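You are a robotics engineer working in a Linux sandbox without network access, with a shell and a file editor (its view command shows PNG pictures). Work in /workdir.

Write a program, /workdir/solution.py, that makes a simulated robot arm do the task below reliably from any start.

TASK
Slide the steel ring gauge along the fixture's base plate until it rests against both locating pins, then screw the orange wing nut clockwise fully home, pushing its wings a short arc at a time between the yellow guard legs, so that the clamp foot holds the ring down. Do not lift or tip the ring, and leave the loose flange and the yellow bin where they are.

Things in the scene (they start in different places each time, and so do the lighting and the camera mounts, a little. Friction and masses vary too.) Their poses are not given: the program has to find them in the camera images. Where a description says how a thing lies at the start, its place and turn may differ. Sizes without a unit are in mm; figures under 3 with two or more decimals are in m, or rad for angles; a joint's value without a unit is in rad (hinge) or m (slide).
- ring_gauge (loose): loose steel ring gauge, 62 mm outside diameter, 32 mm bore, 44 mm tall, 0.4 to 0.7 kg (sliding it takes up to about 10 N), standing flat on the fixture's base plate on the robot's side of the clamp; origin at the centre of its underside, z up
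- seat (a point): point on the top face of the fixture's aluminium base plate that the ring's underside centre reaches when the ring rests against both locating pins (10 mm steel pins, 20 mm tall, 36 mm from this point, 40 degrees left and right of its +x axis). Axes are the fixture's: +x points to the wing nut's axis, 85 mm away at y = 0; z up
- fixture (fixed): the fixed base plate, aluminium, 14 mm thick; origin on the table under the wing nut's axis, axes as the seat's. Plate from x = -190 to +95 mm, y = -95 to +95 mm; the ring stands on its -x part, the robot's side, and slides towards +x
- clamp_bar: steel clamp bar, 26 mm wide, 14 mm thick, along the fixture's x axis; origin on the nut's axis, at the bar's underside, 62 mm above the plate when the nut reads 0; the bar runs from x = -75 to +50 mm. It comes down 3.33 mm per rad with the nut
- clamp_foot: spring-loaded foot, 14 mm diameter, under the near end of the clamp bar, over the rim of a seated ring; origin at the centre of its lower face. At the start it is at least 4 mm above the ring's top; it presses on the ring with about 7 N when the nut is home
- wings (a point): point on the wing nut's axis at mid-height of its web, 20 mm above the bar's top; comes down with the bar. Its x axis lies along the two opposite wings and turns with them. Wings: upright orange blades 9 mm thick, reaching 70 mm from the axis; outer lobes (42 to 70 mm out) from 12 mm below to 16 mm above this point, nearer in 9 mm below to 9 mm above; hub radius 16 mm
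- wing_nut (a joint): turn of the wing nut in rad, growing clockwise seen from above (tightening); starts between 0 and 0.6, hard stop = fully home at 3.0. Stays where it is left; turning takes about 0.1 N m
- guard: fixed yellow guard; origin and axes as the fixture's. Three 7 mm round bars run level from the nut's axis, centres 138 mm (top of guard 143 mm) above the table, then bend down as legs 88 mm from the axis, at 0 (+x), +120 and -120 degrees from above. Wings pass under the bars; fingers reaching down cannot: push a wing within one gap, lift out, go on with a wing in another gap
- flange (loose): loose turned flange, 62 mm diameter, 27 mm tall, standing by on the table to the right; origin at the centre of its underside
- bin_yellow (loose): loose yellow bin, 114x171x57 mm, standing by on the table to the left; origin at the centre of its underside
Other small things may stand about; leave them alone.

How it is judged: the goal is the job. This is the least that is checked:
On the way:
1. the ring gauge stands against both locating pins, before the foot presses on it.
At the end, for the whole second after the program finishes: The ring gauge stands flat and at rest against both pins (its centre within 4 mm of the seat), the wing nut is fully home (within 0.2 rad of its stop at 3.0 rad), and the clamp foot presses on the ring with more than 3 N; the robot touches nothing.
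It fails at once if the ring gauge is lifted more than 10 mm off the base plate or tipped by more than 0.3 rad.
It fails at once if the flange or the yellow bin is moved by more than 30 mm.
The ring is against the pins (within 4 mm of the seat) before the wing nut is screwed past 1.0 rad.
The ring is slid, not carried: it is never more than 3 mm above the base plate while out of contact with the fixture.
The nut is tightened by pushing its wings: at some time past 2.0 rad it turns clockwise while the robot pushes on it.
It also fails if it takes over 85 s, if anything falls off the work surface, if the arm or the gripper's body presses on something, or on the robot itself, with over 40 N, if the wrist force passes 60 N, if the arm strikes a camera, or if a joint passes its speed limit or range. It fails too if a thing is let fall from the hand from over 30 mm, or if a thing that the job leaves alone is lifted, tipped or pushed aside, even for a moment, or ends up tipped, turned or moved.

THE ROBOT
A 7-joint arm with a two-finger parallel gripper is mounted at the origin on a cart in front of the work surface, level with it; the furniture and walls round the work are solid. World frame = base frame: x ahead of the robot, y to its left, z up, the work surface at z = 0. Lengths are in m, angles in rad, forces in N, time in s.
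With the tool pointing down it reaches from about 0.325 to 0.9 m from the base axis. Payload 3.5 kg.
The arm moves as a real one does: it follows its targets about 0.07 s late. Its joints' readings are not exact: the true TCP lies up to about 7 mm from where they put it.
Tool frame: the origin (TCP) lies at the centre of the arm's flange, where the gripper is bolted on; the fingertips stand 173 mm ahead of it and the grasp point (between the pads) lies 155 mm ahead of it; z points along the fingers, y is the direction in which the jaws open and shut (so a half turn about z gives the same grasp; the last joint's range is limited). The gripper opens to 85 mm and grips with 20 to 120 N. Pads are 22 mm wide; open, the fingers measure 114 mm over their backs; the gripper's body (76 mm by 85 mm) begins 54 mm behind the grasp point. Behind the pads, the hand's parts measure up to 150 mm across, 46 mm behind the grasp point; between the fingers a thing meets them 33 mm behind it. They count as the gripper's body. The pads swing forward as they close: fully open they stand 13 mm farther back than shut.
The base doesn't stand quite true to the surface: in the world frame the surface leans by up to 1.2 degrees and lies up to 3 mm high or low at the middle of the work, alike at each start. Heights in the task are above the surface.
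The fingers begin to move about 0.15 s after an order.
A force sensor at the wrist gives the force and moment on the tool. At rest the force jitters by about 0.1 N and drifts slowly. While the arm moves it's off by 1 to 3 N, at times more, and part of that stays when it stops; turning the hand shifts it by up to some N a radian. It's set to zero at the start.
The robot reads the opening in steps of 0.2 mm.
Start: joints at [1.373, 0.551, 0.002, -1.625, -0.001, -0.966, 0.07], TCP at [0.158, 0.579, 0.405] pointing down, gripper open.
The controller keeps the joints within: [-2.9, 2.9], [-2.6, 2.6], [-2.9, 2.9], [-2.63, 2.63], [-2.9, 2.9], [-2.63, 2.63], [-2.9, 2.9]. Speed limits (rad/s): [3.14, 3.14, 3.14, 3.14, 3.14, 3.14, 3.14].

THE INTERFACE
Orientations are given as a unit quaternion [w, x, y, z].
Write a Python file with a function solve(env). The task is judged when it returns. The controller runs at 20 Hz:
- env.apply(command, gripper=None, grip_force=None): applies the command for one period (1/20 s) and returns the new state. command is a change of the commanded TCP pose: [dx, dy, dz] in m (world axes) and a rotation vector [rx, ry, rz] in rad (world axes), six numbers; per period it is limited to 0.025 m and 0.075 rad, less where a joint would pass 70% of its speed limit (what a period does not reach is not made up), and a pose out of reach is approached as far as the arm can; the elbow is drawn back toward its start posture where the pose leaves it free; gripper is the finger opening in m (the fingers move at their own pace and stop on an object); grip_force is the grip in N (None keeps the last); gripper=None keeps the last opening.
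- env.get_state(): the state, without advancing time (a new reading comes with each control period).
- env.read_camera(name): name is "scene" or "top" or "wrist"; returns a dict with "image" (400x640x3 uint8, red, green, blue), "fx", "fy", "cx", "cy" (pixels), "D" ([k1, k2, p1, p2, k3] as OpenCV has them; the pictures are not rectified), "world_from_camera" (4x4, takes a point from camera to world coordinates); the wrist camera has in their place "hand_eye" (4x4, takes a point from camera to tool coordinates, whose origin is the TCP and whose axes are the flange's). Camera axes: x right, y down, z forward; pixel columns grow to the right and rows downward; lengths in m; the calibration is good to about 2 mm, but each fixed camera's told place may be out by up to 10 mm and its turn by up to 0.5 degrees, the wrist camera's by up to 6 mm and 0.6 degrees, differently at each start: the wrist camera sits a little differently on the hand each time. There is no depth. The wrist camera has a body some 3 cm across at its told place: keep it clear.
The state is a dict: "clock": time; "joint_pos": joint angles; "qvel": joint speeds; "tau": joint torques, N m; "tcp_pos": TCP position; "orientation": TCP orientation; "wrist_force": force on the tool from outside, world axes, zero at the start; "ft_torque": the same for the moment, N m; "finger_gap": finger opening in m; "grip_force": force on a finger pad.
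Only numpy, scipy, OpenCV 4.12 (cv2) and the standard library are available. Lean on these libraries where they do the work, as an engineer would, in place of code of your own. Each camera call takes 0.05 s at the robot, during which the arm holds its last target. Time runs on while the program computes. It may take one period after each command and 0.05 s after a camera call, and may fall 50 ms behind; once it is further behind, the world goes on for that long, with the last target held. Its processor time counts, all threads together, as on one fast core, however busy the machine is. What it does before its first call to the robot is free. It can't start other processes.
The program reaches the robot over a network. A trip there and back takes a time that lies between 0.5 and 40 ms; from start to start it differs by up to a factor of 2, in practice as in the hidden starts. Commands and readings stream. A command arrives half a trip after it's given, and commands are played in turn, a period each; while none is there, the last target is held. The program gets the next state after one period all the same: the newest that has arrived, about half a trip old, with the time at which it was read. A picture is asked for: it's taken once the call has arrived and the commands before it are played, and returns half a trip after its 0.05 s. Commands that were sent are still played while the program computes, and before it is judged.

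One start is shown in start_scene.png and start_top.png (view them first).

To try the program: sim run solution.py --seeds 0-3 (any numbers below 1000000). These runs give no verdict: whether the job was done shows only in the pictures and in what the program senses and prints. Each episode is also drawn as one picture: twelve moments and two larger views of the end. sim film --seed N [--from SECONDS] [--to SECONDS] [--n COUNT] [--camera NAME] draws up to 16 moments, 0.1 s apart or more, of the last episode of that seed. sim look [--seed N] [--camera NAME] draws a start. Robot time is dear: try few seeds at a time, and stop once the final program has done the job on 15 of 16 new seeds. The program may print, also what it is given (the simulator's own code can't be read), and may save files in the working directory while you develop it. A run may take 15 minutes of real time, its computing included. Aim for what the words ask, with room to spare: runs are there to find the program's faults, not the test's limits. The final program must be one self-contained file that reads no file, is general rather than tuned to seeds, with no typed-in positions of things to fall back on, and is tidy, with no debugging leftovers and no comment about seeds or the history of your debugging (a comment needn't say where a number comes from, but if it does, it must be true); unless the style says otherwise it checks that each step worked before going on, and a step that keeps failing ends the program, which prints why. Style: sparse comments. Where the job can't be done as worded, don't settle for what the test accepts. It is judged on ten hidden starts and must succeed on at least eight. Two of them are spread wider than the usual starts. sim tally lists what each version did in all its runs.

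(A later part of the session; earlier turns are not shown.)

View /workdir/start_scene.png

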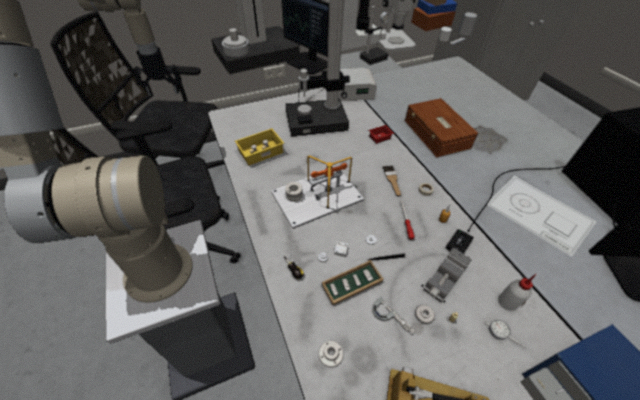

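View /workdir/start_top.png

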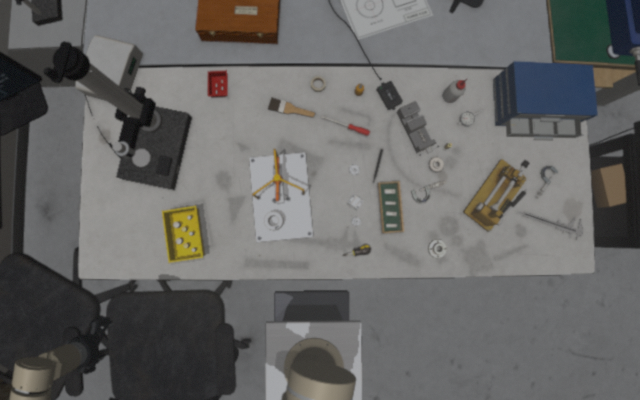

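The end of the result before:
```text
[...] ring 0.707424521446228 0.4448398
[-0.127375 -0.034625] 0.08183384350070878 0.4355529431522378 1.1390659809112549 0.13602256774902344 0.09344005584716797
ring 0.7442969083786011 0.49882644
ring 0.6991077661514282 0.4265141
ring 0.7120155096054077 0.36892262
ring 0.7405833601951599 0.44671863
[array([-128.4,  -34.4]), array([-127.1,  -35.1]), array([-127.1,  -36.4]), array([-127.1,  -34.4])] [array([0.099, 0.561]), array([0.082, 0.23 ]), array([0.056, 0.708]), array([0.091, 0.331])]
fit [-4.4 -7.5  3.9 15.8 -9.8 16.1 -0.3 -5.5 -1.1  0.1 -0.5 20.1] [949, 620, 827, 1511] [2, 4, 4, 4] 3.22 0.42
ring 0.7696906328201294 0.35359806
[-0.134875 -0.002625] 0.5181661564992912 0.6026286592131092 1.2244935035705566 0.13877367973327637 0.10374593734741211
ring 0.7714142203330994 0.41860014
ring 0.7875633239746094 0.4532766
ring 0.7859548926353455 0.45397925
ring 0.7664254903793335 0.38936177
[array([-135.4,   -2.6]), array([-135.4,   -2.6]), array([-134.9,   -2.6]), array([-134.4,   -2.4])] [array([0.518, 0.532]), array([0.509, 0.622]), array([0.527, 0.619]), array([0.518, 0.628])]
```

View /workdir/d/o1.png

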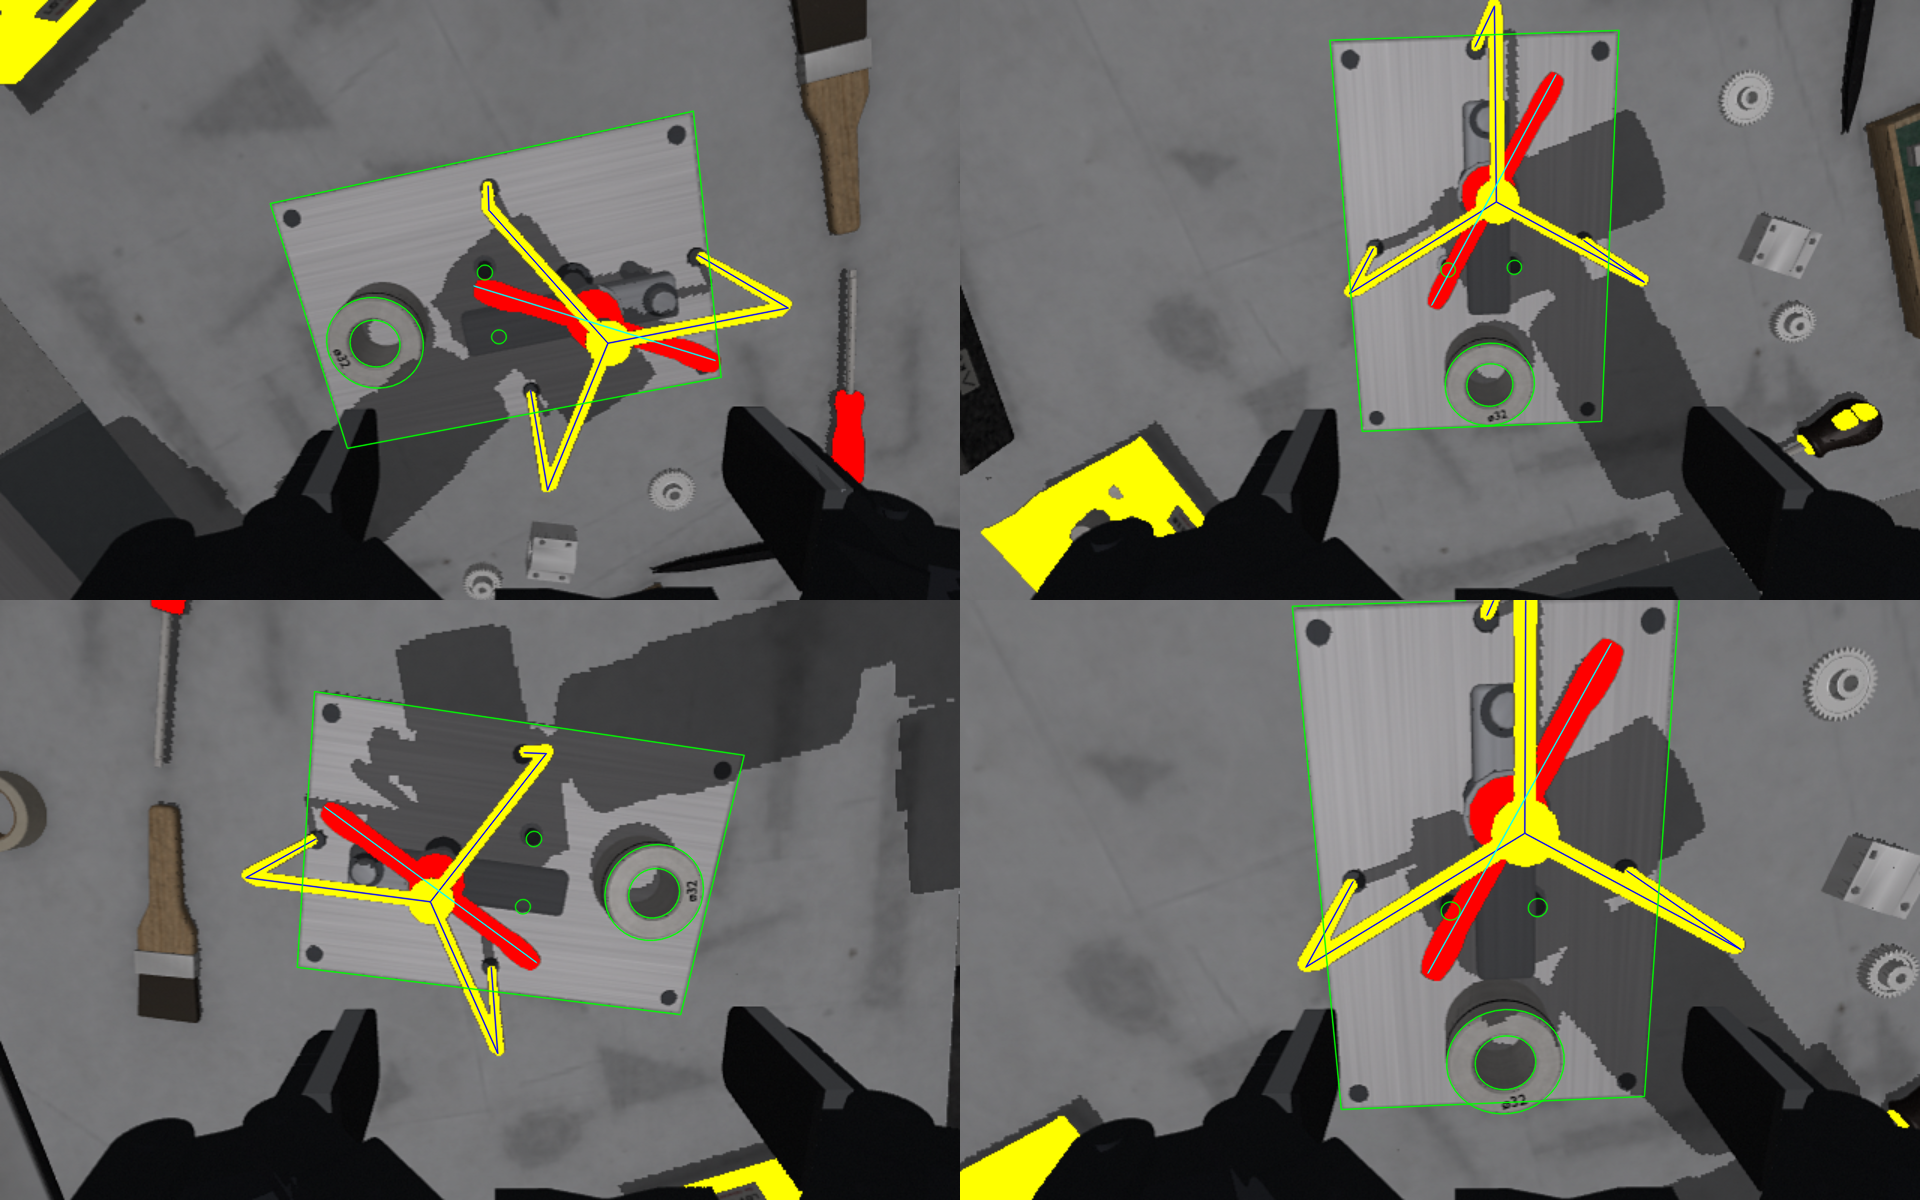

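```bash
cd /workdir; cat base.py vis.py > probe.py; cat >> probe.py <<'E'
import pickle,time
def solve(env):
    a=Arm(env)
    top=env.read_camera('top')
    s,x,y,yaw=find_guard(top)
    a.hold(8); a.p,a.r=a.measured()
    F=pose([x,y,0],Rot.from_euler('z',yaw))
    out={'top':top,'F':F,'views':[]}
    def snap():
        a.hold(7); p,r=a.measured()
        print(round(a.s['clock'],2),np.round((p-a.p)*1e3,2),np.round((r*a.r.inv()).as_rotvec()*1e3,1),np.round(a.s['joint_pos'],2))
        c=env.read_camera('wrist'); c['tcp']=pose(p,r); c['q']=a.s['joint_pos']; out['views'].append(c)
    RF=Rot.from_matrix(F[:3,:3])
    c=transform(F,[-0.04,0,0.04])
    for d,lean,dist in [(80,(0,0),.39),(0,(0,-18),.42),(-80,(18,0),.39),(-45,(0,12),.42),(0,(0,0),.42)]:
        r=RF*Rot.from_rotvec(np.radians([*lean,0]))*down(np.radians(d))
        a.move(c-r.apply([0.02,-0.015,dist]),r,v=.35,w=1.3); snap()
    for idx in ([0,1,2],[0,1,2,3],[0,1,2,3,4]):
        F2,eye=fit_fixture([out['views'][i] for i in idx],F)
    F=F2;RF=Rot.from_matrix(F[:3,:3])
    a.hold(1,gripper=0.0,grip_force=40)
    def go(p,yaw,**k):
        r=RF*down(yaw); a.move(transform(F,p)-r.apply([0,0,TIP]),r,**k)
    def tip():
        p,r=a.measured(); return transform(np.linalg.inv(F),p+r.apply([0,0,TIP]))
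    def touch(d,n=120):
        a.hold(6); f0=a.s['wrist_force'].copy(); d=RF.apply(d); L=[]
        for k in range(n):
            a.step(a.p+d*0.00015,a.r); f=-(a.s['wrist_force']-f0)@d
            L.append((*tip()*1e3,f))
            if f>4: break
        for k in range(6):
            a.hold(1);L.append((*tip()*1e3,-(a.s['wrist_force']-f0)@d))
        print(np.round(L[-12:],2)); a.move(a.p-d*0.006,a.r)
    go([0,0,.151],0); a.hold(10); touch([0,0,-1]); go([0,0,.18],0)
    go([.06,-.0215,.18],np.pi/2);go([.06,-.0215,.125],np.pi/2); touch([0,1,0]); go([.06,-.0215,.18],np.pi/2)
    u=np.array([np.cos(2.0944),np.sin(2.0944),0]);n=np.array([u[1],-u[0],0]); p=.06*u+.0215*n; 
    go(p+[0,0,.18],np.radians(30));go(p+[0,0,.125],np.radians(30)); touch(-n); print(n); go(p+[0,0,.2],np.radians(30))
    snap()
    pickle.dump(out,open('d/x_%d.pkl'%int(time.time()*1000),'wb'))
E
sim run probe.py --seeds 2-3
```

```text
seed 2: ran (35.81 s, 3.04 s of it while the program computed)
  peaks (forces smoothed over 0.04 s; joint_speed as a share of its limit): {'wrist_N': 8.71, 'joint_speed': 0.45}
  printed:
    4.38 [1.17 2.32 1.96] [ 4.5 -3.3  0.7] [ 0.2   0.48 -0.12 -1.69  0.07 -0.97 -1.1 ]
    6.47 [1.16 1.58 2.24] [-1.6 -5.4 -1.4] [ 0.88  0.36 -0.65 -2.07  0.11 -0.5   0.45]
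    8.67 [1.13 2.09 2.16] [-5.   1.6  0.2] [ 0.1   0.49 -0.32 -1.74  0.55 -1.    1.13]
    10.06 [0.9  1.5  2.17] [-5.4 -1.6  0.1] [ 0.15  0.59 -0.06 -1.41  0.1  -1.34  1.09]
    11.46 [1.1  1.41 1.79] [-3.3 -4.2 -0.4] [ 0.14  0.36  0.01 -1.77 -0.01 -1.    0.41]
    fit [ -6.5  -9.9   2.1  14.8  -9.  -10.7   0.1  -5.4  -2.9  -0.2  -7.2  13.2] [926, 628, 1121] [4, 4, 2] 2.67 0.4
    fit [ -6.3 -10.1   1.4  13.1  -9.3 -12.6  -0.1  -5.9  -2.3  -1.1  -6.6  15. ] [927, 630, 1122, 846] [4, 4, 2, 3] 2.64 0.5
    fit [ -6.4 -10.1   1.4  13.1  -9.  -14.3   0.3  -6.   -2.5  -1.5  -7.8  16.7] [924, 629, 1120, 846, 528] [4, 4, 2, 3, 4] 2.63 0.44
    [[ 1.9000e+00  1.8800e+00  1.4449e+02 -1.1000e-01]
     [ 1.9100e+00  1.8800e+00  1.4434e+02 -4.0000e-02]
     [ 1.8400e+00  1.8500e+00  1.4416e+02  1.0000e-01]
     [ 1.8500e+00  1.8500e+00  1.4414e+02  2.7100e+00]
     [ 1.8600e+00  1.8600e+00  1.4413e+02  3.8700e+00]
     [ 1.8600e+00  1.8600e+00  1.4412e+02  5.1500e+00]
     [ 1.8500e+00  1.8600e+00  1.4411e+02  7.1800e+00]
     [ 1.8600e+00  1.8500e+00  1.4410e+02  8.7400e+00]
     [ 1.8600e+00  1.8500e+00  1.4411e+02  8.4700e+00]
     [ 1.8600e+00  1.8500e+00  1.4411e+02  8.3700e+00]
     [ 1.8500e+00  1.8500e+00  1.4411e+02  8.1400e+00]
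     [ 1.8500e+00  1.8500e+00  1.4411e+02  8.0200e+00]]
    [[ 60.87 -13.05 126.9    1.49]
     [ 60.87 -13.03 126.91   1.81]
     [ 60.87 -13.02 126.91   2.3 ]
     [ 60.87 -13.   126.91   2.85]
     [ 60.87 -12.98 126.92   3.46]
     [ 60.86 -12.97 126.92   4.09]
     [ 60.86 -12.95 126.92   4.6 ]
     [ 60.86 -12.94 126.93   5.32]
     [ 60.86 -12.93 126.93   5.75]
     [ 60.86 -12.93 126.93   5.7 ]
     [ 60.86 -12.93 126.93   5.68]
     [ 60.86 -12.93 126.93   5.76]]
    [[-17.91  60.28 126.98   1.36]
     [-17.93  60.28 126.99   1.65]
     [-17.94  60.28 127.01   2.21]
     [-17.96  60.27 127.02   2.85]
     [-17.97  60.26 127.03   3.35]
     [-17.99  60.26 127.04   4.07]
     [-18.    60.25 127.06   4.72]
     [-18.02  60.25 127.07   5.4 ]
     [-18.03  60.25 127.08   5.96]
     [-18.02  60.25 127.07   5.7 ]
     [-18.02  60.25 127.07   5.59]
     [-18.02  60.25 127.07   5.68]]
    [0.86602295 0.50000424 0.        ]
    34.4 [1.18 1.72 1.71] [ 0.  -4.9 -0.7] [ 0.25  0.56 -0.04 -1.7   0.04 -0.86 -0.07]
seed 3: ran (35.62 s, 2.93 s of it while the program computed)
  peaks (forces smoothed over 0.04 s; joint_speed as a share of its limit): {'wrist_N': 10.02, 'joint_speed': 0.43}
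  printed:
    4.13 [1.19 2.37 1.88] [ 5.3 -2.1  0.8] [ 0.3   0.45 -0.09 -1.74  0.06 -0.96 -1.25]
    6.22 [1.14 1.55 2.25] [-0.2 -5.8 -1.5] [ 0.89  0.28 -0.58 -2.13  0.12 -0.47  0.22]
    8.4 [1.13 2.05 2.1 ] [-5.3  0.2  0.1] [ 0.18  0.5  -0.3  -1.72  0.52 -1.05  0.98]
    9.78 [1.02 1.48 2.04] [-4.8 -3.1  0. ] [ 0.29  0.57 -0.07 -1.46  0.08 -1.32  0.95]
    11.17 [1.11 1.44 1.79] [-1.7 -4.8 -0.6] [ 0.26  0.34  0.01 -1.81 -0.01 -0.99  0.23]
    fit [  0.6   4.2   2.9   9.9 -12.8   0.8  -0.1  -1.3   1.2   2.8   0.1  22.9] [919, 637, 1152] [4, 3, 3] 2.69 0.52
    fit [  0.6   4.1   2.    9.4 -11.3  -1.   -0.1  -2.3   1.9   0.3   0.1  25.2] [920, 640, 1157, 852] [4, 3, 3, 3] 2.68 0.53
    fit [  0.7   4.1   2.2   9.1 -11.3  -1.3   0.1  -2.3   1.6  -0.   -0.6  25.7] [918, 640, 1156, 853, 543] [4, 3, 3, 3, 3] 2.69 0.52
    [[2.2900e+00 1.5200e+00 1.4470e+02 1.2000e-01]
     [2.3100e+00 1.5200e+00 1.4455e+02 3.0000e-02]
     [2.3200e+00 1.5200e+00 1.4441e+02 1.2000e-01]
     [2.3400e+00 1.5300e+00 1.4433e+02 1.6100e+00]
     [2.3400e+00 1.5300e+00 1.4431e+02 2.5300e+00]
     [2.3400e+00 1.5300e+00 1.4431e+02 4.7800e+00]
     [2.3400e+00 1.5200e+00 1.4430e+02 6.6300e+00]
     [2.3400e+00 1.5200e+00 1.4429e+02 7.6100e+00]
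     [2.3400e+00 1.5200e+00 1.4429e+02 7.7400e+00]
     [2.3400e+00 1.5300e+00 1.4429e+02 7.4200e+00]
     [2.3400e+00 1.5200e+00 1.4429e+02 7.4600e+00]
     [2.3400e+00 1.5200e+00 1.4429e+02 7.5800e+00]]
    [[ 61.79 -12.87 127.1    2.6 ]
     [ 61.79 -12.86 127.1    2.96]
     [ 61.78 -12.85 127.11   3.19]
     [ 61.78 -12.84 127.11   3.45]
     [ 61.78 -12.84 127.12   3.76]
     [ 61.78 -12.83 127.12   4.02]
     [ 61.78 -12.82 127.12   4.29]
     [ 61.78 -12.81 127.12   4.51]
     [ 61.78 -12.82 127.12   4.44]
     [ 61.78 -12.82 127.12   4.33]
     [ 61.78 -12.82 127.12   4.4 ]
     [ 61.77 -12.83 127.12   4.33]]
    [[-17.69  59.82 126.99   1.56]
     [-17.7   59.81 127.     1.99]
     [-17.72  59.81 127.01   2.43]
     [-17.74  59.8  127.02   2.97]
     [-17.75  59.79 127.04   3.63]
     [-17.77  59.78 127.05   4.25]
     [-17.78  59.78 127.06   4.9 ]
     [-17.79  59.77 127.07   5.68]
     [-17.79  59.78 127.07   5.8 ]
     [-17.79  59.78 127.07   5.56]
     [-17.79  59.77 127.07   5.64]
     [-17.79  59.78 127.07   5.69]]
    [0.86602295 0.50000424 0.        ]
    34.22 [1.12 1.89 1.71] [ 1.5 -4.7 -0.3] [ 0.41  0.55 -0.06 -1.73  0.04 -0.85 -0.22]
seed 2 drawn, picture: /workdir/pics/film_10_2.png
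seed 3 drawn, picture: /workdir/pics/film_10_3.png
2 run
```

```bash
cd /workdir; cat > solution.py <<'E'
"""Slide the ring gauge onto its pins, then push the wing nut home between the guard legs.

Points are in the fixture's frame unless named otherwise; angles round the nut run clockwise.
"""
import cv2
import numpy as np
from scipy.optimize import brentq, least_squares
from scipy.spatial.transform import Rotation as Rot

cv2.setNumThreads(1)

DT = 0.05
DEADLINE = 76.0
TIP = 0.173
PAD_HALF_WIDTH, PAD_THICKNESS = 0.011, 0.0075

PLATE_Z = 0.014
SCREWS = np.array([[x, y, 0.015] for x in (-0.178, 0.083) for y in (-0.083, 0.083)])
SEAT = np.array([-0.085, 0.0])
RING_R, BORE_R, RING_TOP = 0.031, 0.016, 0.058
GUARD_Z, GUARD_R = 0.138, 0.088
GAP = 2 * np.pi / 3
WING_HALF_THICKNESS = 0.0045
HOME = 3.0

CLEAR_Z = 0.165
SLIDE_Z = PLATE_Z + 0.009
SLIDE_OPENING = 0.030
SEAT_TOLERANCE = 0.002
PUSH_Z, PUSH_R = 0.108, 0.060
BAR_STANDOFF = np.radians(19.5)  # nearest the fingers' centre comes to a guard bar
FIRST_REACHABLE = np.radians(47)  # a wing this far into a gap leaves room for the fingers behind it


class StepFailed(Exception):
    pass


def pose(p, r):
    T = np.eye(4)
    T[:3, :3], T[:3, 3] = r.as_matrix(), p
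    return T


def nudge(v):
    return pose(v[:3], Rot.from_rotvec(v[3:]))


def transform(T, points):
    return np.asarray(points, float) @ T[:3, :3].T + T[:3, 3]


def down(yaw):
    return Rot.from_euler("xz", [np.pi, yaw])


def heading(angle):
    return np.array([np.cos(angle), np.sin(angle)])


# ---------------------------------------------------------------- vision

def project(view, camera, points):
    p = transform(np.linalg.inv(camera), points)
    xy = p[..., :2] / p[..., 2:]
    xy = xy * (1 + view["D"][0] * (xy ** 2).sum(-1, keepdims=True))
    return xy * [view["fx"], view["fy"]] + [view["cx"], view["cy"]]


def camera_pose(view, fixture, eye):
    return np.linalg.inv(fixture) @ view["tcp"] @ view["hand_eye"] @ eye


def rectify(view, camera, xs, ys, z):
    """The picture as it falls on the level plane at height z; columns follow xs, rows ys."""
    X, Y = np.meshgrid(xs, ys)
    uv = project(view, camera, np.dstack([X, Y, np.full_like(X, z)])).astype(np.float32)
    return cv2.remap(view["image"].astype(np.float32), uv, None, cv2.INTER_LINEAR,
                     borderMode=cv2.BORDER_REPLICATE)


def log_grey(image):
    return np.log(image.mean(2) + 5)


def colour_masks(image):
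    """Yellow and orange pixels, told by ratios that shadows leave alone."""
    r, g, b = cv2.split(image.astype(np.float32))
    vivid = (r - b > 0.5 * r) & (r > 30)
    hue = (g - b) / np.maximum(r - b, 1)
    return vivid & (hue > 0.52), vivid & (hue < 0.45)


def find_guard(view):
    """Rough world pose of the fixture from the guard's three-armed star, and the match score."""
    step, n = 0.002, 50
    xs, ys = np.arange(0.25, 1.0, step), np.arange(-0.55, 0.55, step)
    flat = rectify(view, view["world_from_camera"], xs, ys, GUARD_Z)
    yellow = cv2.morphologyEx(flat[..., :2].min(2) - flat[..., 2], cv2.MORPH_TOPHAT, np.ones((11, 11)))
    matches = []
    for yaw in np.radians(np.arange(-58, 60, 2)):
        star = np.zeros((2 * n + 1, 2 * n + 1), np.uint8)
        for k in range(3):
            end = 16 * (n + GUARD_R / step * heading(yaw + k * GAP))
            cv2.line(star, (16 * n, 16 * n), end.astype(int).tolist(), 255, 3, cv2.LINE_AA, 4)
        scores = cv2.matchTemplate(yellow, star.astype(np.float32), cv2.TM_CCOEFF_NORMED)
        _, score, _, (i, j) = cv2.minMaxLoc(scores)
        matches.append((score, xs[i + n], ys[j + n], yaw))
    score, x, y, yaw = max(matches)
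    return pose([x, y, 0], Rot.from_euler("z", yaw)), score


def guard_segments():
    rim = [GUARD_R * heading(k * GAP) for k in range(3)]
    return np.array([[[*p, GUARD_Z], end] for p in rim for end in ([0, 0, GUARD_Z], [*p, PLATE_Z])])


def line_offsets(pixels, ends):
    """Signed distance across each segment, and the share of its length along it."""
    d = ends[..., 1, :] - ends[..., 0, :]
    q = pixels - ends[..., 0, :]
    length = np.linalg.norm(d, axis=-1)
    return (q[..., 0] * d[..., 1] - q[..., 1] * d[..., 0]) / length, (q * d).sum(-1) / length ** 2


def thin_yellow_pixels(image):
    yellow = colour_masks(image)[0].astype(np.uint8)
    bulky = cv2.dilate(cv2.morphologyEx(yellow, cv2.MORPH_OPEN, np.ones((17, 17))), np.ones((5, 5)))
    return np.argwhere(yellow > bulky)[::3, ::-1].astype(float)


def match_bars(pixels, ends, gate):
    """The pixels within gate of a segment, with its index; a narrow gate also drops ambiguous ones."""
    across, along = line_offsets(pixels[:, None], ends)
    beyond = (along - along.clip(0, 1)) * np.linalg.norm(ends[:, 1] - ends[:, 0], axis=1)
    distance = np.hypot(across, beyond)
    index = distance.argmin(1)
    first, second = np.sort(distance, 1)[:, :2].T
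    place = along[np.arange(len(index)), index]
    keep = (first < gate) & ((second > 12) | (gate > 12)) & (place > 0.05) & (place < 0.9)
    return pixels[keep], index[keep]


def match_screws(view, camera, reach):
    """The plate's corner screws found within reach of where they are expected, and their pixels."""
    step, half = 0.0005, 18
    k = np.arange(-half, half + 1) * step
    disc = np.clip((np.hypot(*np.meshgrid(k, k)) - 0.006) / 0.001, -1, 1).astype(np.float32)
    n = round(reach / step)
    span = np.arange(-n - half, n + half + 1) * step
    points, pixels = [], []
    for screw in SCREWS:
        patch = log_grey(rectify(view, camera, screw[0] + span, screw[1] + span, screw[2]))
        _, score, _, at = cv2.minMaxLoc(cv2.matchTemplate(patch, disc, cv2.TM_CCOEFF_NORMED))
        if score > 0.8:
            points.append(screw)
            pixels.append(project(view, camera, screw + np.r_[(np.array(at) - n) * step, 0]))
    return np.reshape(points, (-1, 3)), np.reshape(pixels, (-1, 2))


def fit_fixture(views, rough):
    """Fit the fixture's world pose and the hand-eye error to the guard bars and the screws.

    Returns both, or None if the pictures do not bear the fit out.
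    """
    segments = guard_segments()
    yellow = [thin_yellow_pixels(v["image"]) for v in views]
    prior = np.array([.02, .02, .02, .015, .015, .1, .004, .004, .004, .008, .008, .012])

    def cameras(x):
        fixture, eye = rough @ nudge(x[:6]), nudge(x[6:])
        return [camera_pose(v, fixture, eye) for v in views]

    def errors(x):
        of_bars, of_screws = [], []
        for v, camera, (pixels, index), (points, seen) in zip(views, cameras(x), bars, screws):
            of_bars.append(line_offsets(pixels, project(v, camera, segments)[index])[0])
            of_screws.append((project(v, camera, points) - seen).ravel())
        return np.concatenate(of_bars), np.concatenate(of_screws)

    def cost(x):
        of_bars, of_screws = errors(x)
        return np.r_[of_bars, 10 * of_screws, 4 * x / prior]

    x = np.zeros(12)
    for gate, reach in ((45, 0), (30, 0), (20, 0), (12, 0), (9, 0.012), (8, 0.005), (8, 0.003)):
        seen_from = list(zip(views, cameras(x)))
        bars = [match_bars(px, project(v, c, segments), gate) for (v, c), px in zip(seen_from, yellow)]
        screws = [match_screws(v, c, reach) for v, c in seen_from]
        x = least_squares(cost, x, x_scale=prior, loss="soft_l1", f_scale=6, max_nfev=6).x
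    of_bars, of_screws = errors(x)
    if len(of_bars) < 250 * len(views) or len(of_screws) < 3 * len(views):
        return None
    print(f"fixture fit: {len(of_screws) // 2} screw sightings, {of_screws.std():.2f} px")
    if of_bars.std() > 3.5 or np.median(np.abs(of_screws)) > 1.0:
        return None
    return rough @ nudge(x[:6]), nudge(x[6:])


def find_ring(views, fixture, eye):
    """Ring centre on the plate, where edges best follow its top face's two circles, and the score."""
    step, n, zoom = 0.001, 35, 4
    xs, ys = step * np.arange(-190 - n, -65 + n), step * np.arange(-90 - n, 91 + n)
    kx, ky = np.meshgrid(*[step * np.arange(-n, n + 1)] * 2)
    radius, twice = np.hypot(kx, ky), 2 * np.arctan2(ky, kx)
    circles = sum(np.exp(-0.5 * ((radius - r) / 0.0008) ** 2) / r for r in (RING_R - 0.0005, BORE_R + 0.0003))
    circles /= circles.sum() * len(views)
    scores = 0
    for v in views:
        flat = log_grey(rectify(v, camera_pose(v, fixture, eye), xs, ys, RING_TOP))
        gy, gx = np.gradient(cv2.GaussianBlur(flat, (0, 0), 0.7))
        norm = gx ** 2 + gy ** 2 + 0.02 ** 2
        scores = scores + cv2.filter2D((gx ** 2 - gy ** 2) / norm, -1, circles * np.cos(twice))
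        scores = scores + cv2.filter2D(2 * gx * gy / norm, -1, circles * np.sin(twice))
    fine = cv2.resize(scores[n:-n, n:-n], None, fx=zoom, fy=zoom, interpolation=cv2.INTER_CUBIC)
    _, score, _, at = cv2.minMaxLoc(fine)
    return np.array([xs[n], ys[n]]) + ((np.array(at) + 0.5) / zoom - 0.5) * step, score


def find_turn(views, fixture, eye, guess):
    """The nut's turn, near guess, at which the wings' outline covers most orange, and the score."""
    lobe = ([0.056, 0.002] + 0.014 * heading(np.linspace(0, 2 * np.pi, 12, endpoint=False)).T)
    web = [(x, z) for x in (0.016, 0.05) for z in (-0.009, 0.009)]
    parts = [[(side * x, face * WING_HALF_THICKNESS, z) for x, z in outline for face in (1, -1)]
             for outline in (lobe, web) for side in (1, -1)]
    evidence = []
    for v in views:
        yellow, orange = colour_masks(v["image"])
        votes = np.select([orange, yellow], [1, 0], -1).astype(np.float32)
        evidence.append((v, camera_pose(v, fixture, eye), votes))

    def cover(turn):
        wings = pose([0, 0, 0.110 - 0.00333 * turn], Rot.from_euler("z", -turn))
        total = area = 0
        for v, camera, votes in evidence:
            mask = np.zeros(votes.shape, np.uint8)
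            for part in parts:
                corners = (16 * project(v, camera, transform(wings, part))).astype(np.int32)
                cv2.fillConvexPoly(mask, cv2.convexHull(corners), 1, shift=4)
            count = cv2.countNonZero(mask)
            total, area = total + cv2.mean(votes, mask)[0] * count, area + count
        return total / max(area, 1)

    turn = max(guess + np.radians(np.arange(-80, 81, 4)), key=cover)
    turn = max(turn + np.radians(np.arange(-4, 4.1, 0.5)), key=cover)
    return turn, cover(turn)


# ---------------------------------------------------------------- motion

class Arm:
    """Moves the fingertips in the fixture's frame."""

    def __init__(self, env, fixture):
        self.env, self.state = env, env.get_state()
        self.set_fixture(fixture)

    def set_fixture(self, fixture):
        self.fixture, self.axes = fixture, Rot.from_matrix(fixture[:3, :3])
        self.tip, self.rot = self.measured()

    def tcp(self):
        return pose(self.state["tcp_pos"], Rot.from_quat(self.state["orientation"], scalar_first=True))

    def measured(self):
        T = np.linalg.inv(self.fixture) @ self.tcp()
        return transform(T, [0, 0, TIP]), Rot.from_matrix(T[:3, :3])

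    def force(self):
        return self.axes.inv().apply(self.state["wrist_force"])

    def step(self, tip, rot, **grip):
        shift = (tip - rot.apply([0, 0, TIP])) - (self.tip - self.rot.apply([0, 0, TIP]))
        turn = (rot * self.rot.inv()).as_rotvec()
        self.state = self.env.apply(self.axes.apply([shift, turn]).ravel(), **grip)
        self.tip, self.rot = np.array(tip, float), rot

    def hold(self, seconds, **grip):
        for _ in range(round(seconds / DT)):
            self.step(self.tip, self.rot, **grip)

    def tare(self):
        self.hold(0.2)
        readings = []
        for _ in range(3):
            self.hold(DT)
            readings.append(self.force())
        return np.mean(readings, 0)

    def follow(self, path, seconds, limit=np.inf):
        """Ease along path(0..1); False if the force changes by more than limit on the way."""
        before = self.force()
        for u in np.linspace(0, 1, max(int(np.ceil(seconds / DT)), 3) + 1)[1:]:
            self.step(*path(u * u * (3 - 2 * u)))
            if np.linalg.norm(self.force() - before) > limit:
                return False
        return True

    def move(self, tip, rot=None, speed=0.35, limit=np.inf):
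        start, rot0 = self.tip, self.rot
        shift = np.asarray(tip) - start
        turn = np.zeros(3) if rot is None else (rot * rot0.inv()).as_rotvec()
        length = np.linalg.norm(shift)
        seconds = max(1.5 * length / speed, np.sqrt(6 * length / 1.2), 1.5 * np.linalg.norm(turn) / 1.3)
        return self.follow(lambda u: (start + u * shift, Rot.from_rotvec(u * turn) * rot0), seconds, limit)

    def rise(self, z=CLEAR_Z):
        self.move([*self.tip[:2], z], speed=0.2)

    def enter(self, xy, rot, top, bottom):
        """Come down from clear height, feeling the way from top to bottom; back out if blocked."""
        self.move([*xy, CLEAR_Z], rot)
        self.move([*xy, top], speed=0.2)
        self.hold(0.2)
        if self.move([*xy, bottom], speed=0.05, limit=6):
            self.hold(0.2)
            if np.linalg.norm(self.measured()[0] - self.tip) < 0.004:
                return True
        print("the fingers did not get down to their place")
        self.rise()
        return False

    def look(self, target, rot, distance):
        """Wrist picture of target from a TCP that far away along the fingers."""
        self.move(target - rot.apply([0.02, -0.015, distance - TIP]), rot)
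        self.hold(0.35)
        view = dict(self.env.read_camera("wrist"))
        self.hold(DT)
        view["tcp"] = self.tcp()
        # At rest in free space the reading shows where the controller's target is.
        self.tip, self.rot = self.measured()
        return view

    def set_opening(self, opening):
        for _ in range(40):
            self.hold(DT, gripper=opening, grip_force=60)
            if abs(self.state["finger_gap"] - opening) < 0.002:
                return
        raise StepFailed("the fingers do not reach their opening")

    def check_time(self):
        if self.state["clock"] > DEADLINE:
            raise StepFailed("out of time")


def leaning(yaw, about_x, about_y):
    return Rot.from_rotvec(np.radians([about_x, about_y, 0])) * down(np.radians(yaw))


# ---------------------------------------------------------------- the job

def locate_roughly(env):
    for name in ("top", "top", "scene"):
        rough, score = find_guard(env.read_camera(name))
        if score > 0.5:
            return rough
    raise StepFailed("the guard is not to be seen in the fixed cameras")


def survey(arm):
    """Pictures from differently turned and tilted hands, which also show the hand-eye error."""
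    stations = [leaning(70, 0, 0), leaning(-10, 0, 12), leaning(-75, 18, 0), leaning(0, 0, -15)]
    for distance in (0.41, 0.45):
        views = [arm.look(np.array([-0.04, 0, 0.04]), rot, distance) for rot in stations]
        fit = fit_fixture(views, arm.fixture)
        if fit is not None:
            arm.hold(DT)
            arm.set_fixture(fit[0])
            return views, fit[1]
    raise StepFailed("the fixture does not fit the wrist pictures")


def measure_ring(arm, views, eye):
    ring, score = find_ring(views, arm.fixture, eye)
    print(f"ring {np.round(1000 * (ring - SEAT), 1)} mm from the seat (score {score:.2f})")
    if score < 0.35:
        raise StepFailed("the ring is not to be seen")
    return ring


def measure_turn(arm, views, eye, guess):
    turn, score = find_turn(views, arm.fixture, eye, guess)
    print(f"nut at {turn:.2f} rad (score {score:.2f})")
    if score < 0.15:
        raise StepFailed("the wings are not to be seen")
    return turn


def slide_ring(arm, ring):
    """Push the ring low down, cradled between two fingers; True if it was felt to stop at the seat."""
    behind = PAD_HALF_WIDTH + np.sqrt(RING_R ** 2 - (SLIDE_OPENING / 2) ** 2)

    def hand(centre, yaw, back=0.0):
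        # The slight lean makes the tips, not the pads' upper ends, meet the ring.
        rot = down(yaw) * Rot.from_euler("y", 0.04)
        return np.r_[centre - (behind + back) * heading(yaw), SLIDE_Z], rot

    # The ring follows a curve that meets the fixture's axis just short of the seat.
    goal = SEAT - [0.006, 0]
    curved = ring[0] < goal[0] - 0.006
    bend = np.array([goal[0] - 0.35 * (goal[0] - ring[0]), 0])

    def curve(u, back=0.0):
        tangent = (1 - u) * (bend - ring) + u * (goal - bend)
        centre = (1 - u) ** 2 * ring + 2 * u * (1 - u) * bend + u * u * goal
        return hand(centre, np.arctan2(tangent[1], tangent[0]), back)

    tip, rot = curve(0, 0.008) if curved else hand(ring, 0, 0.008)
    arm.set_opening(SLIDE_OPENING)
    if not arm.enter(tip[:2], rot, RING_TOP + 0.008, SLIDE_Z):
        return False
    if curved:
        arm.move(*curve(0), speed=0.025)
        if not arm.follow(curve, 1.0 + np.linalg.norm(goal - ring) / 0.025, limit=25):
            print("the ring jammed on the way")
            arm.move(arm.tip - arm.rot.apply([0.012, 0, 0]) * [1, 1, 0], speed=0.05)
            arm.rise()
            return False
        arm.move(*hand(goal, 0, 0.004), speed=0.03)

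    seated = press_on_pins(arm, SEAT[0] - behind)
    arm.move(arm.tip - [0.015, 0, 0], speed=0.05)
    arm.rise()
    return seated


def press_on_pins(arm, seated_x):
    """Creep along +x up to a firm push, yielding sideways so that the pins centre the ring."""
    firm = 17.0
    zero = arm.tare()
    pressed = 0
    for _ in range(110):
        fx, fy, _ = arm.force() - zero
        advance = np.clip(0.00006 * (firm + fx), -0.0004, 0.0004)
        sideways = np.clip(0.00004 * fy, -0.0002, 0.0002) if -fx > 10 else 0
        arm.step(arm.tip + [advance, sideways, 0], arm.rot)
        past = arm.measured()[0][0] - seated_x
        pressed = pressed + 1 if -fx > firm - 2 else 0
        if pressed >= 12 or past > 0.008:
            break
    print(f"pushing with {-fx:.1f} N, {fy:.1f} N sideways, fingers {1000 * past:.1f} mm past the expected stop")
    return pressed >= 12 and abs(past) < 0.005


def seat_ring(arm, eye, ring):
    for _ in range(3):
        arm.check_time()
        felt = slide_ring(arm, ring)
        view = arm.look(np.array([-0.06, 0, 0.06]), leaning(0, 0, -15), 0.33)
        ring = measure_ring(arm, [view], eye)
        if felt and np.linalg.norm(ring - SEAT) < SEAT_TOLERANCE:
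            return
    raise StepFailed("the ring does not seat against both pins")


def jaw_angle(place):
    """Direction of the jaws' axis with the fingers at place in a gap: along the bar at either end."""
    return GAP * (place - BAR_STANDOFF) / (GAP - 2 * BAR_STANDOFF)


def wing_angle(place):
    """Where in the gap a wing lies when the shut fingers at place touch it."""
    jaw = jaw_angle(place)
    front = PUSH_R * heading(place) + PAD_HALF_WIDTH * heading(jaw + np.pi / 2)
    corners = [front + side * PAD_THICKNESS * heading(jaw) for side in (1, -1)]
    return max(np.arctan2(y, x) + np.arcsin(WING_HALF_THICKNESS / np.hypot(x, y)) for x, y in corners)


def finger_place(wing):
    return brentq(lambda place: wing_angle(place) - wing, -0.2, GAP + 0.2)


def push_wing(arm, turn):
    """One stroke within one gap. Returns the turn expected after it and whether the stop was felt."""
    wing = min((turn, turn + np.pi), key=lambda a: (a - FIRST_REACHABLE) % GAP)
    bar = GAP * np.floor(wing / GAP)
    last = GAP - BAR_STANDOFF
    first = max(finger_place(wing - bar) - np.radians(10), BAR_STANDOFF)
    home = wing - bar + HOME - turn
    finishing = home < wing_angle(last)
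    end = max(finger_place(home) - np.radians(5), first) if finishing else last

    # Of the two equivalent hand turns, take the one that keeps the last joint nearer mid-range.
    facing = arm.axes.inv().apply(arm.fixture[:3, 3])
    middle = -bar - jaw_angle((first + end) / 2) - np.arctan2(facing[1], facing[0])
    quarter = max((np.pi / 2, -np.pi / 2), key=lambda q: np.cos(middle + q))

    def hand(place):
        return np.r_[PUSH_R * heading(-bar - place), PUSH_Z], down(quarter - bar - jaw_angle(place))

    def sweep(start, stop, limit=np.inf):
        seconds = 0.3 + 1.5 * abs(stop - start) / 0.7
        return arm.follow(lambda u: hand(start + u * (stop - start)), seconds, limit)

    def place_of(tip):
        return (-np.arctan2(tip[1], tip[0]) - bar + 0.5) % (2 * np.pi) - 0.5

    tip, rot = hand(first)
    if not arm.enter(tip[:2], rot, GUARD_Z + 0.012, PUSH_Z):
        return turn, False
    free = sweep(first, end, limit=14)
    if not free:
        print("the stroke was blocked")
    stopped = False
    if finishing and free:
        zero = arm.tare()
        for place in np.arange(end, last + np.radians(3), np.radians(0.3)):
            arm.step(*hand(place))
            resistance = (zero - arm.force())[:2] @ heading(-bar - place - np.pi / 2)
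            if resistance > 6:
                stopped = True
                break
    arm.hold(0.2)
    reached = place_of(arm.measured()[0])
    sweep(place_of(arm.tip), max(reached - np.radians(6), first))
    arm.rise()
    return turn + max(wing_angle(reached) - (wing - bar), 0), stopped


def tighten_nut(arm, eye, turn):
    arm.set_opening(0.0)
    for _ in range(7):
        arm.check_time()
        expected, stopped = push_wing(arm, turn)
        print(f"stroke to {expected:.2f} rad" + (", hard stop felt" if stopped else ""))
        view = arm.look(np.array([0, 0, 0.10]), arm.rot, 0.28)
        turn = measure_turn(arm, [view], eye, expected)
        if stopped and abs(turn - HOME) < 0.07:
            return
        turn = min(turn, HOME)
    raise StepFailed("the nut does not go home")


def solve(env):
    try:
        arm = Arm(env, locate_roughly(env))
        views, eye = survey(arm)
        ring = measure_ring(arm, views, eye)
        turn = measure_turn(arm, views, eye, 0.3)
        seat_ring(arm, eye, ring)
        tighten_nut(arm, eye, turn)
        print("done: ring seated, nut home")
    except StepFailed as why:
        print(f"stopped: {why}")
E
cat > devtail.py <<'E'

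import pickle as _pk, time as _t
_solve=solve
def solve(env):
    class W:
        def __init__(s): s.log=[]; s.pics=[]
        def apply(s,*a,**k):
            st=env.apply(*a,**k); s.log.append(st); return st
        def get_state(s): return env.get_state()
        def read_camera(s,n):
            c=env.read_camera(n); s.pics.append((n,len(s.log),c)); return c
    w=W(); keep={}
    global fit_fixture
    _ff=fit_fixture
    def fit_fixture(v,r):
        keep['rough']=r; keep['fit']=o=_ff(v,r); print('fixture at',np.round(r[:2,3],3),np.round(np.degrees(np.arctan2(r[1,0],r[0,0])))); return o
    try: _solve(w)
    finally:
        q=np.array([s['joint_pos'] for s in w.log]); print('qmin',q.min(0).round(2),'qmax',q.max(0).round(2))
        _pk.dump(dict(log=w.log,pics=w.pics,**keep),open('d/r_%d.pkl'%int(_t.time()*1000),'wb'))
E
python3 - <<'E'
exec(open('/workdir/solution.py').read())
for p in (19.5,25,30,40,60,80,95,100.5): print(p,np.degrees(wing_angle(np.radians(p))))
print((down(0)*Rot.from_euler('y',.04)).apply([0,0,1]), leaning(0,0,-15).apply([0,0,1]))
E
cat solution.py devtail.py > dev.py; sim run dev.py --seeds 0
```

```text
19.5 36.75864484997105
25 42.270977096077374
30 47.25748475750382
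40 57.157162920980284
60 76.64599404272198
80 95.69489854783667
95 110.18263473275043
100.5 115.96632897327372
[ 3.99893342e-02 -1.22366721e-16 -9.99200107e-01] [ 2.58819045e-01 -1.22464680e-16 -9.65925826e-01]
seed 0: ran (83.24 s, 2.31 s of it while the program computed)
  peaks (forces smoothed over 0.04 s; joint_speed as a share of its limit): {'wrist_N': 22.63, 'joint_speed': 0.39}
  printed:
    fixture fit: 12 screw sightings, 0.76 px
    fixture at [0.67  0.054] -18.0
    ring [-50.1  -2.4] mm from the seat (score 0.77)
    nut at 0.52 rad (score 0.59)
    pushing with 16.5 N, 1.0 N sideways, fingers 2.5 mm past the expected stop
    ring [-0.1  0.6] mm from the seat (score 0.66)
    stroke to 0.98 rad
    nut at 0.98 rad (score 0.52)
    stroke to 2.01 rad
    nut at 2.01 rad (score 0.69)
    stroke to 2.83 rad, hard stop felt
    nut at 2.85 rad (score 0.51)
    stroke to 2.85 rad, hard stop felt
    nut at 2.85 rad (score 0.51)
    stroke to 2.85 rad, hard stop felt
    nut at 2.85 rad (score 0.50)
    stroke to 2.85 rad, hard stop felt
    nut at 2.85 rad (score 0.51)
    stroke to 2.85 rad, hard stop felt
    nut at 2.85 rad (score 0.51)
    stopped: the nut does not go home
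    qmin [-0.05  0.37 -0.26 -2.06 -0.19 -1.45 -0.9 ] qmax [ 1.37  0.92  0.28 -1.12  0.48 -0.29  1.93]
seed 0 drawn, picture: /workdir/pics/film_11_0.png
1 run
```

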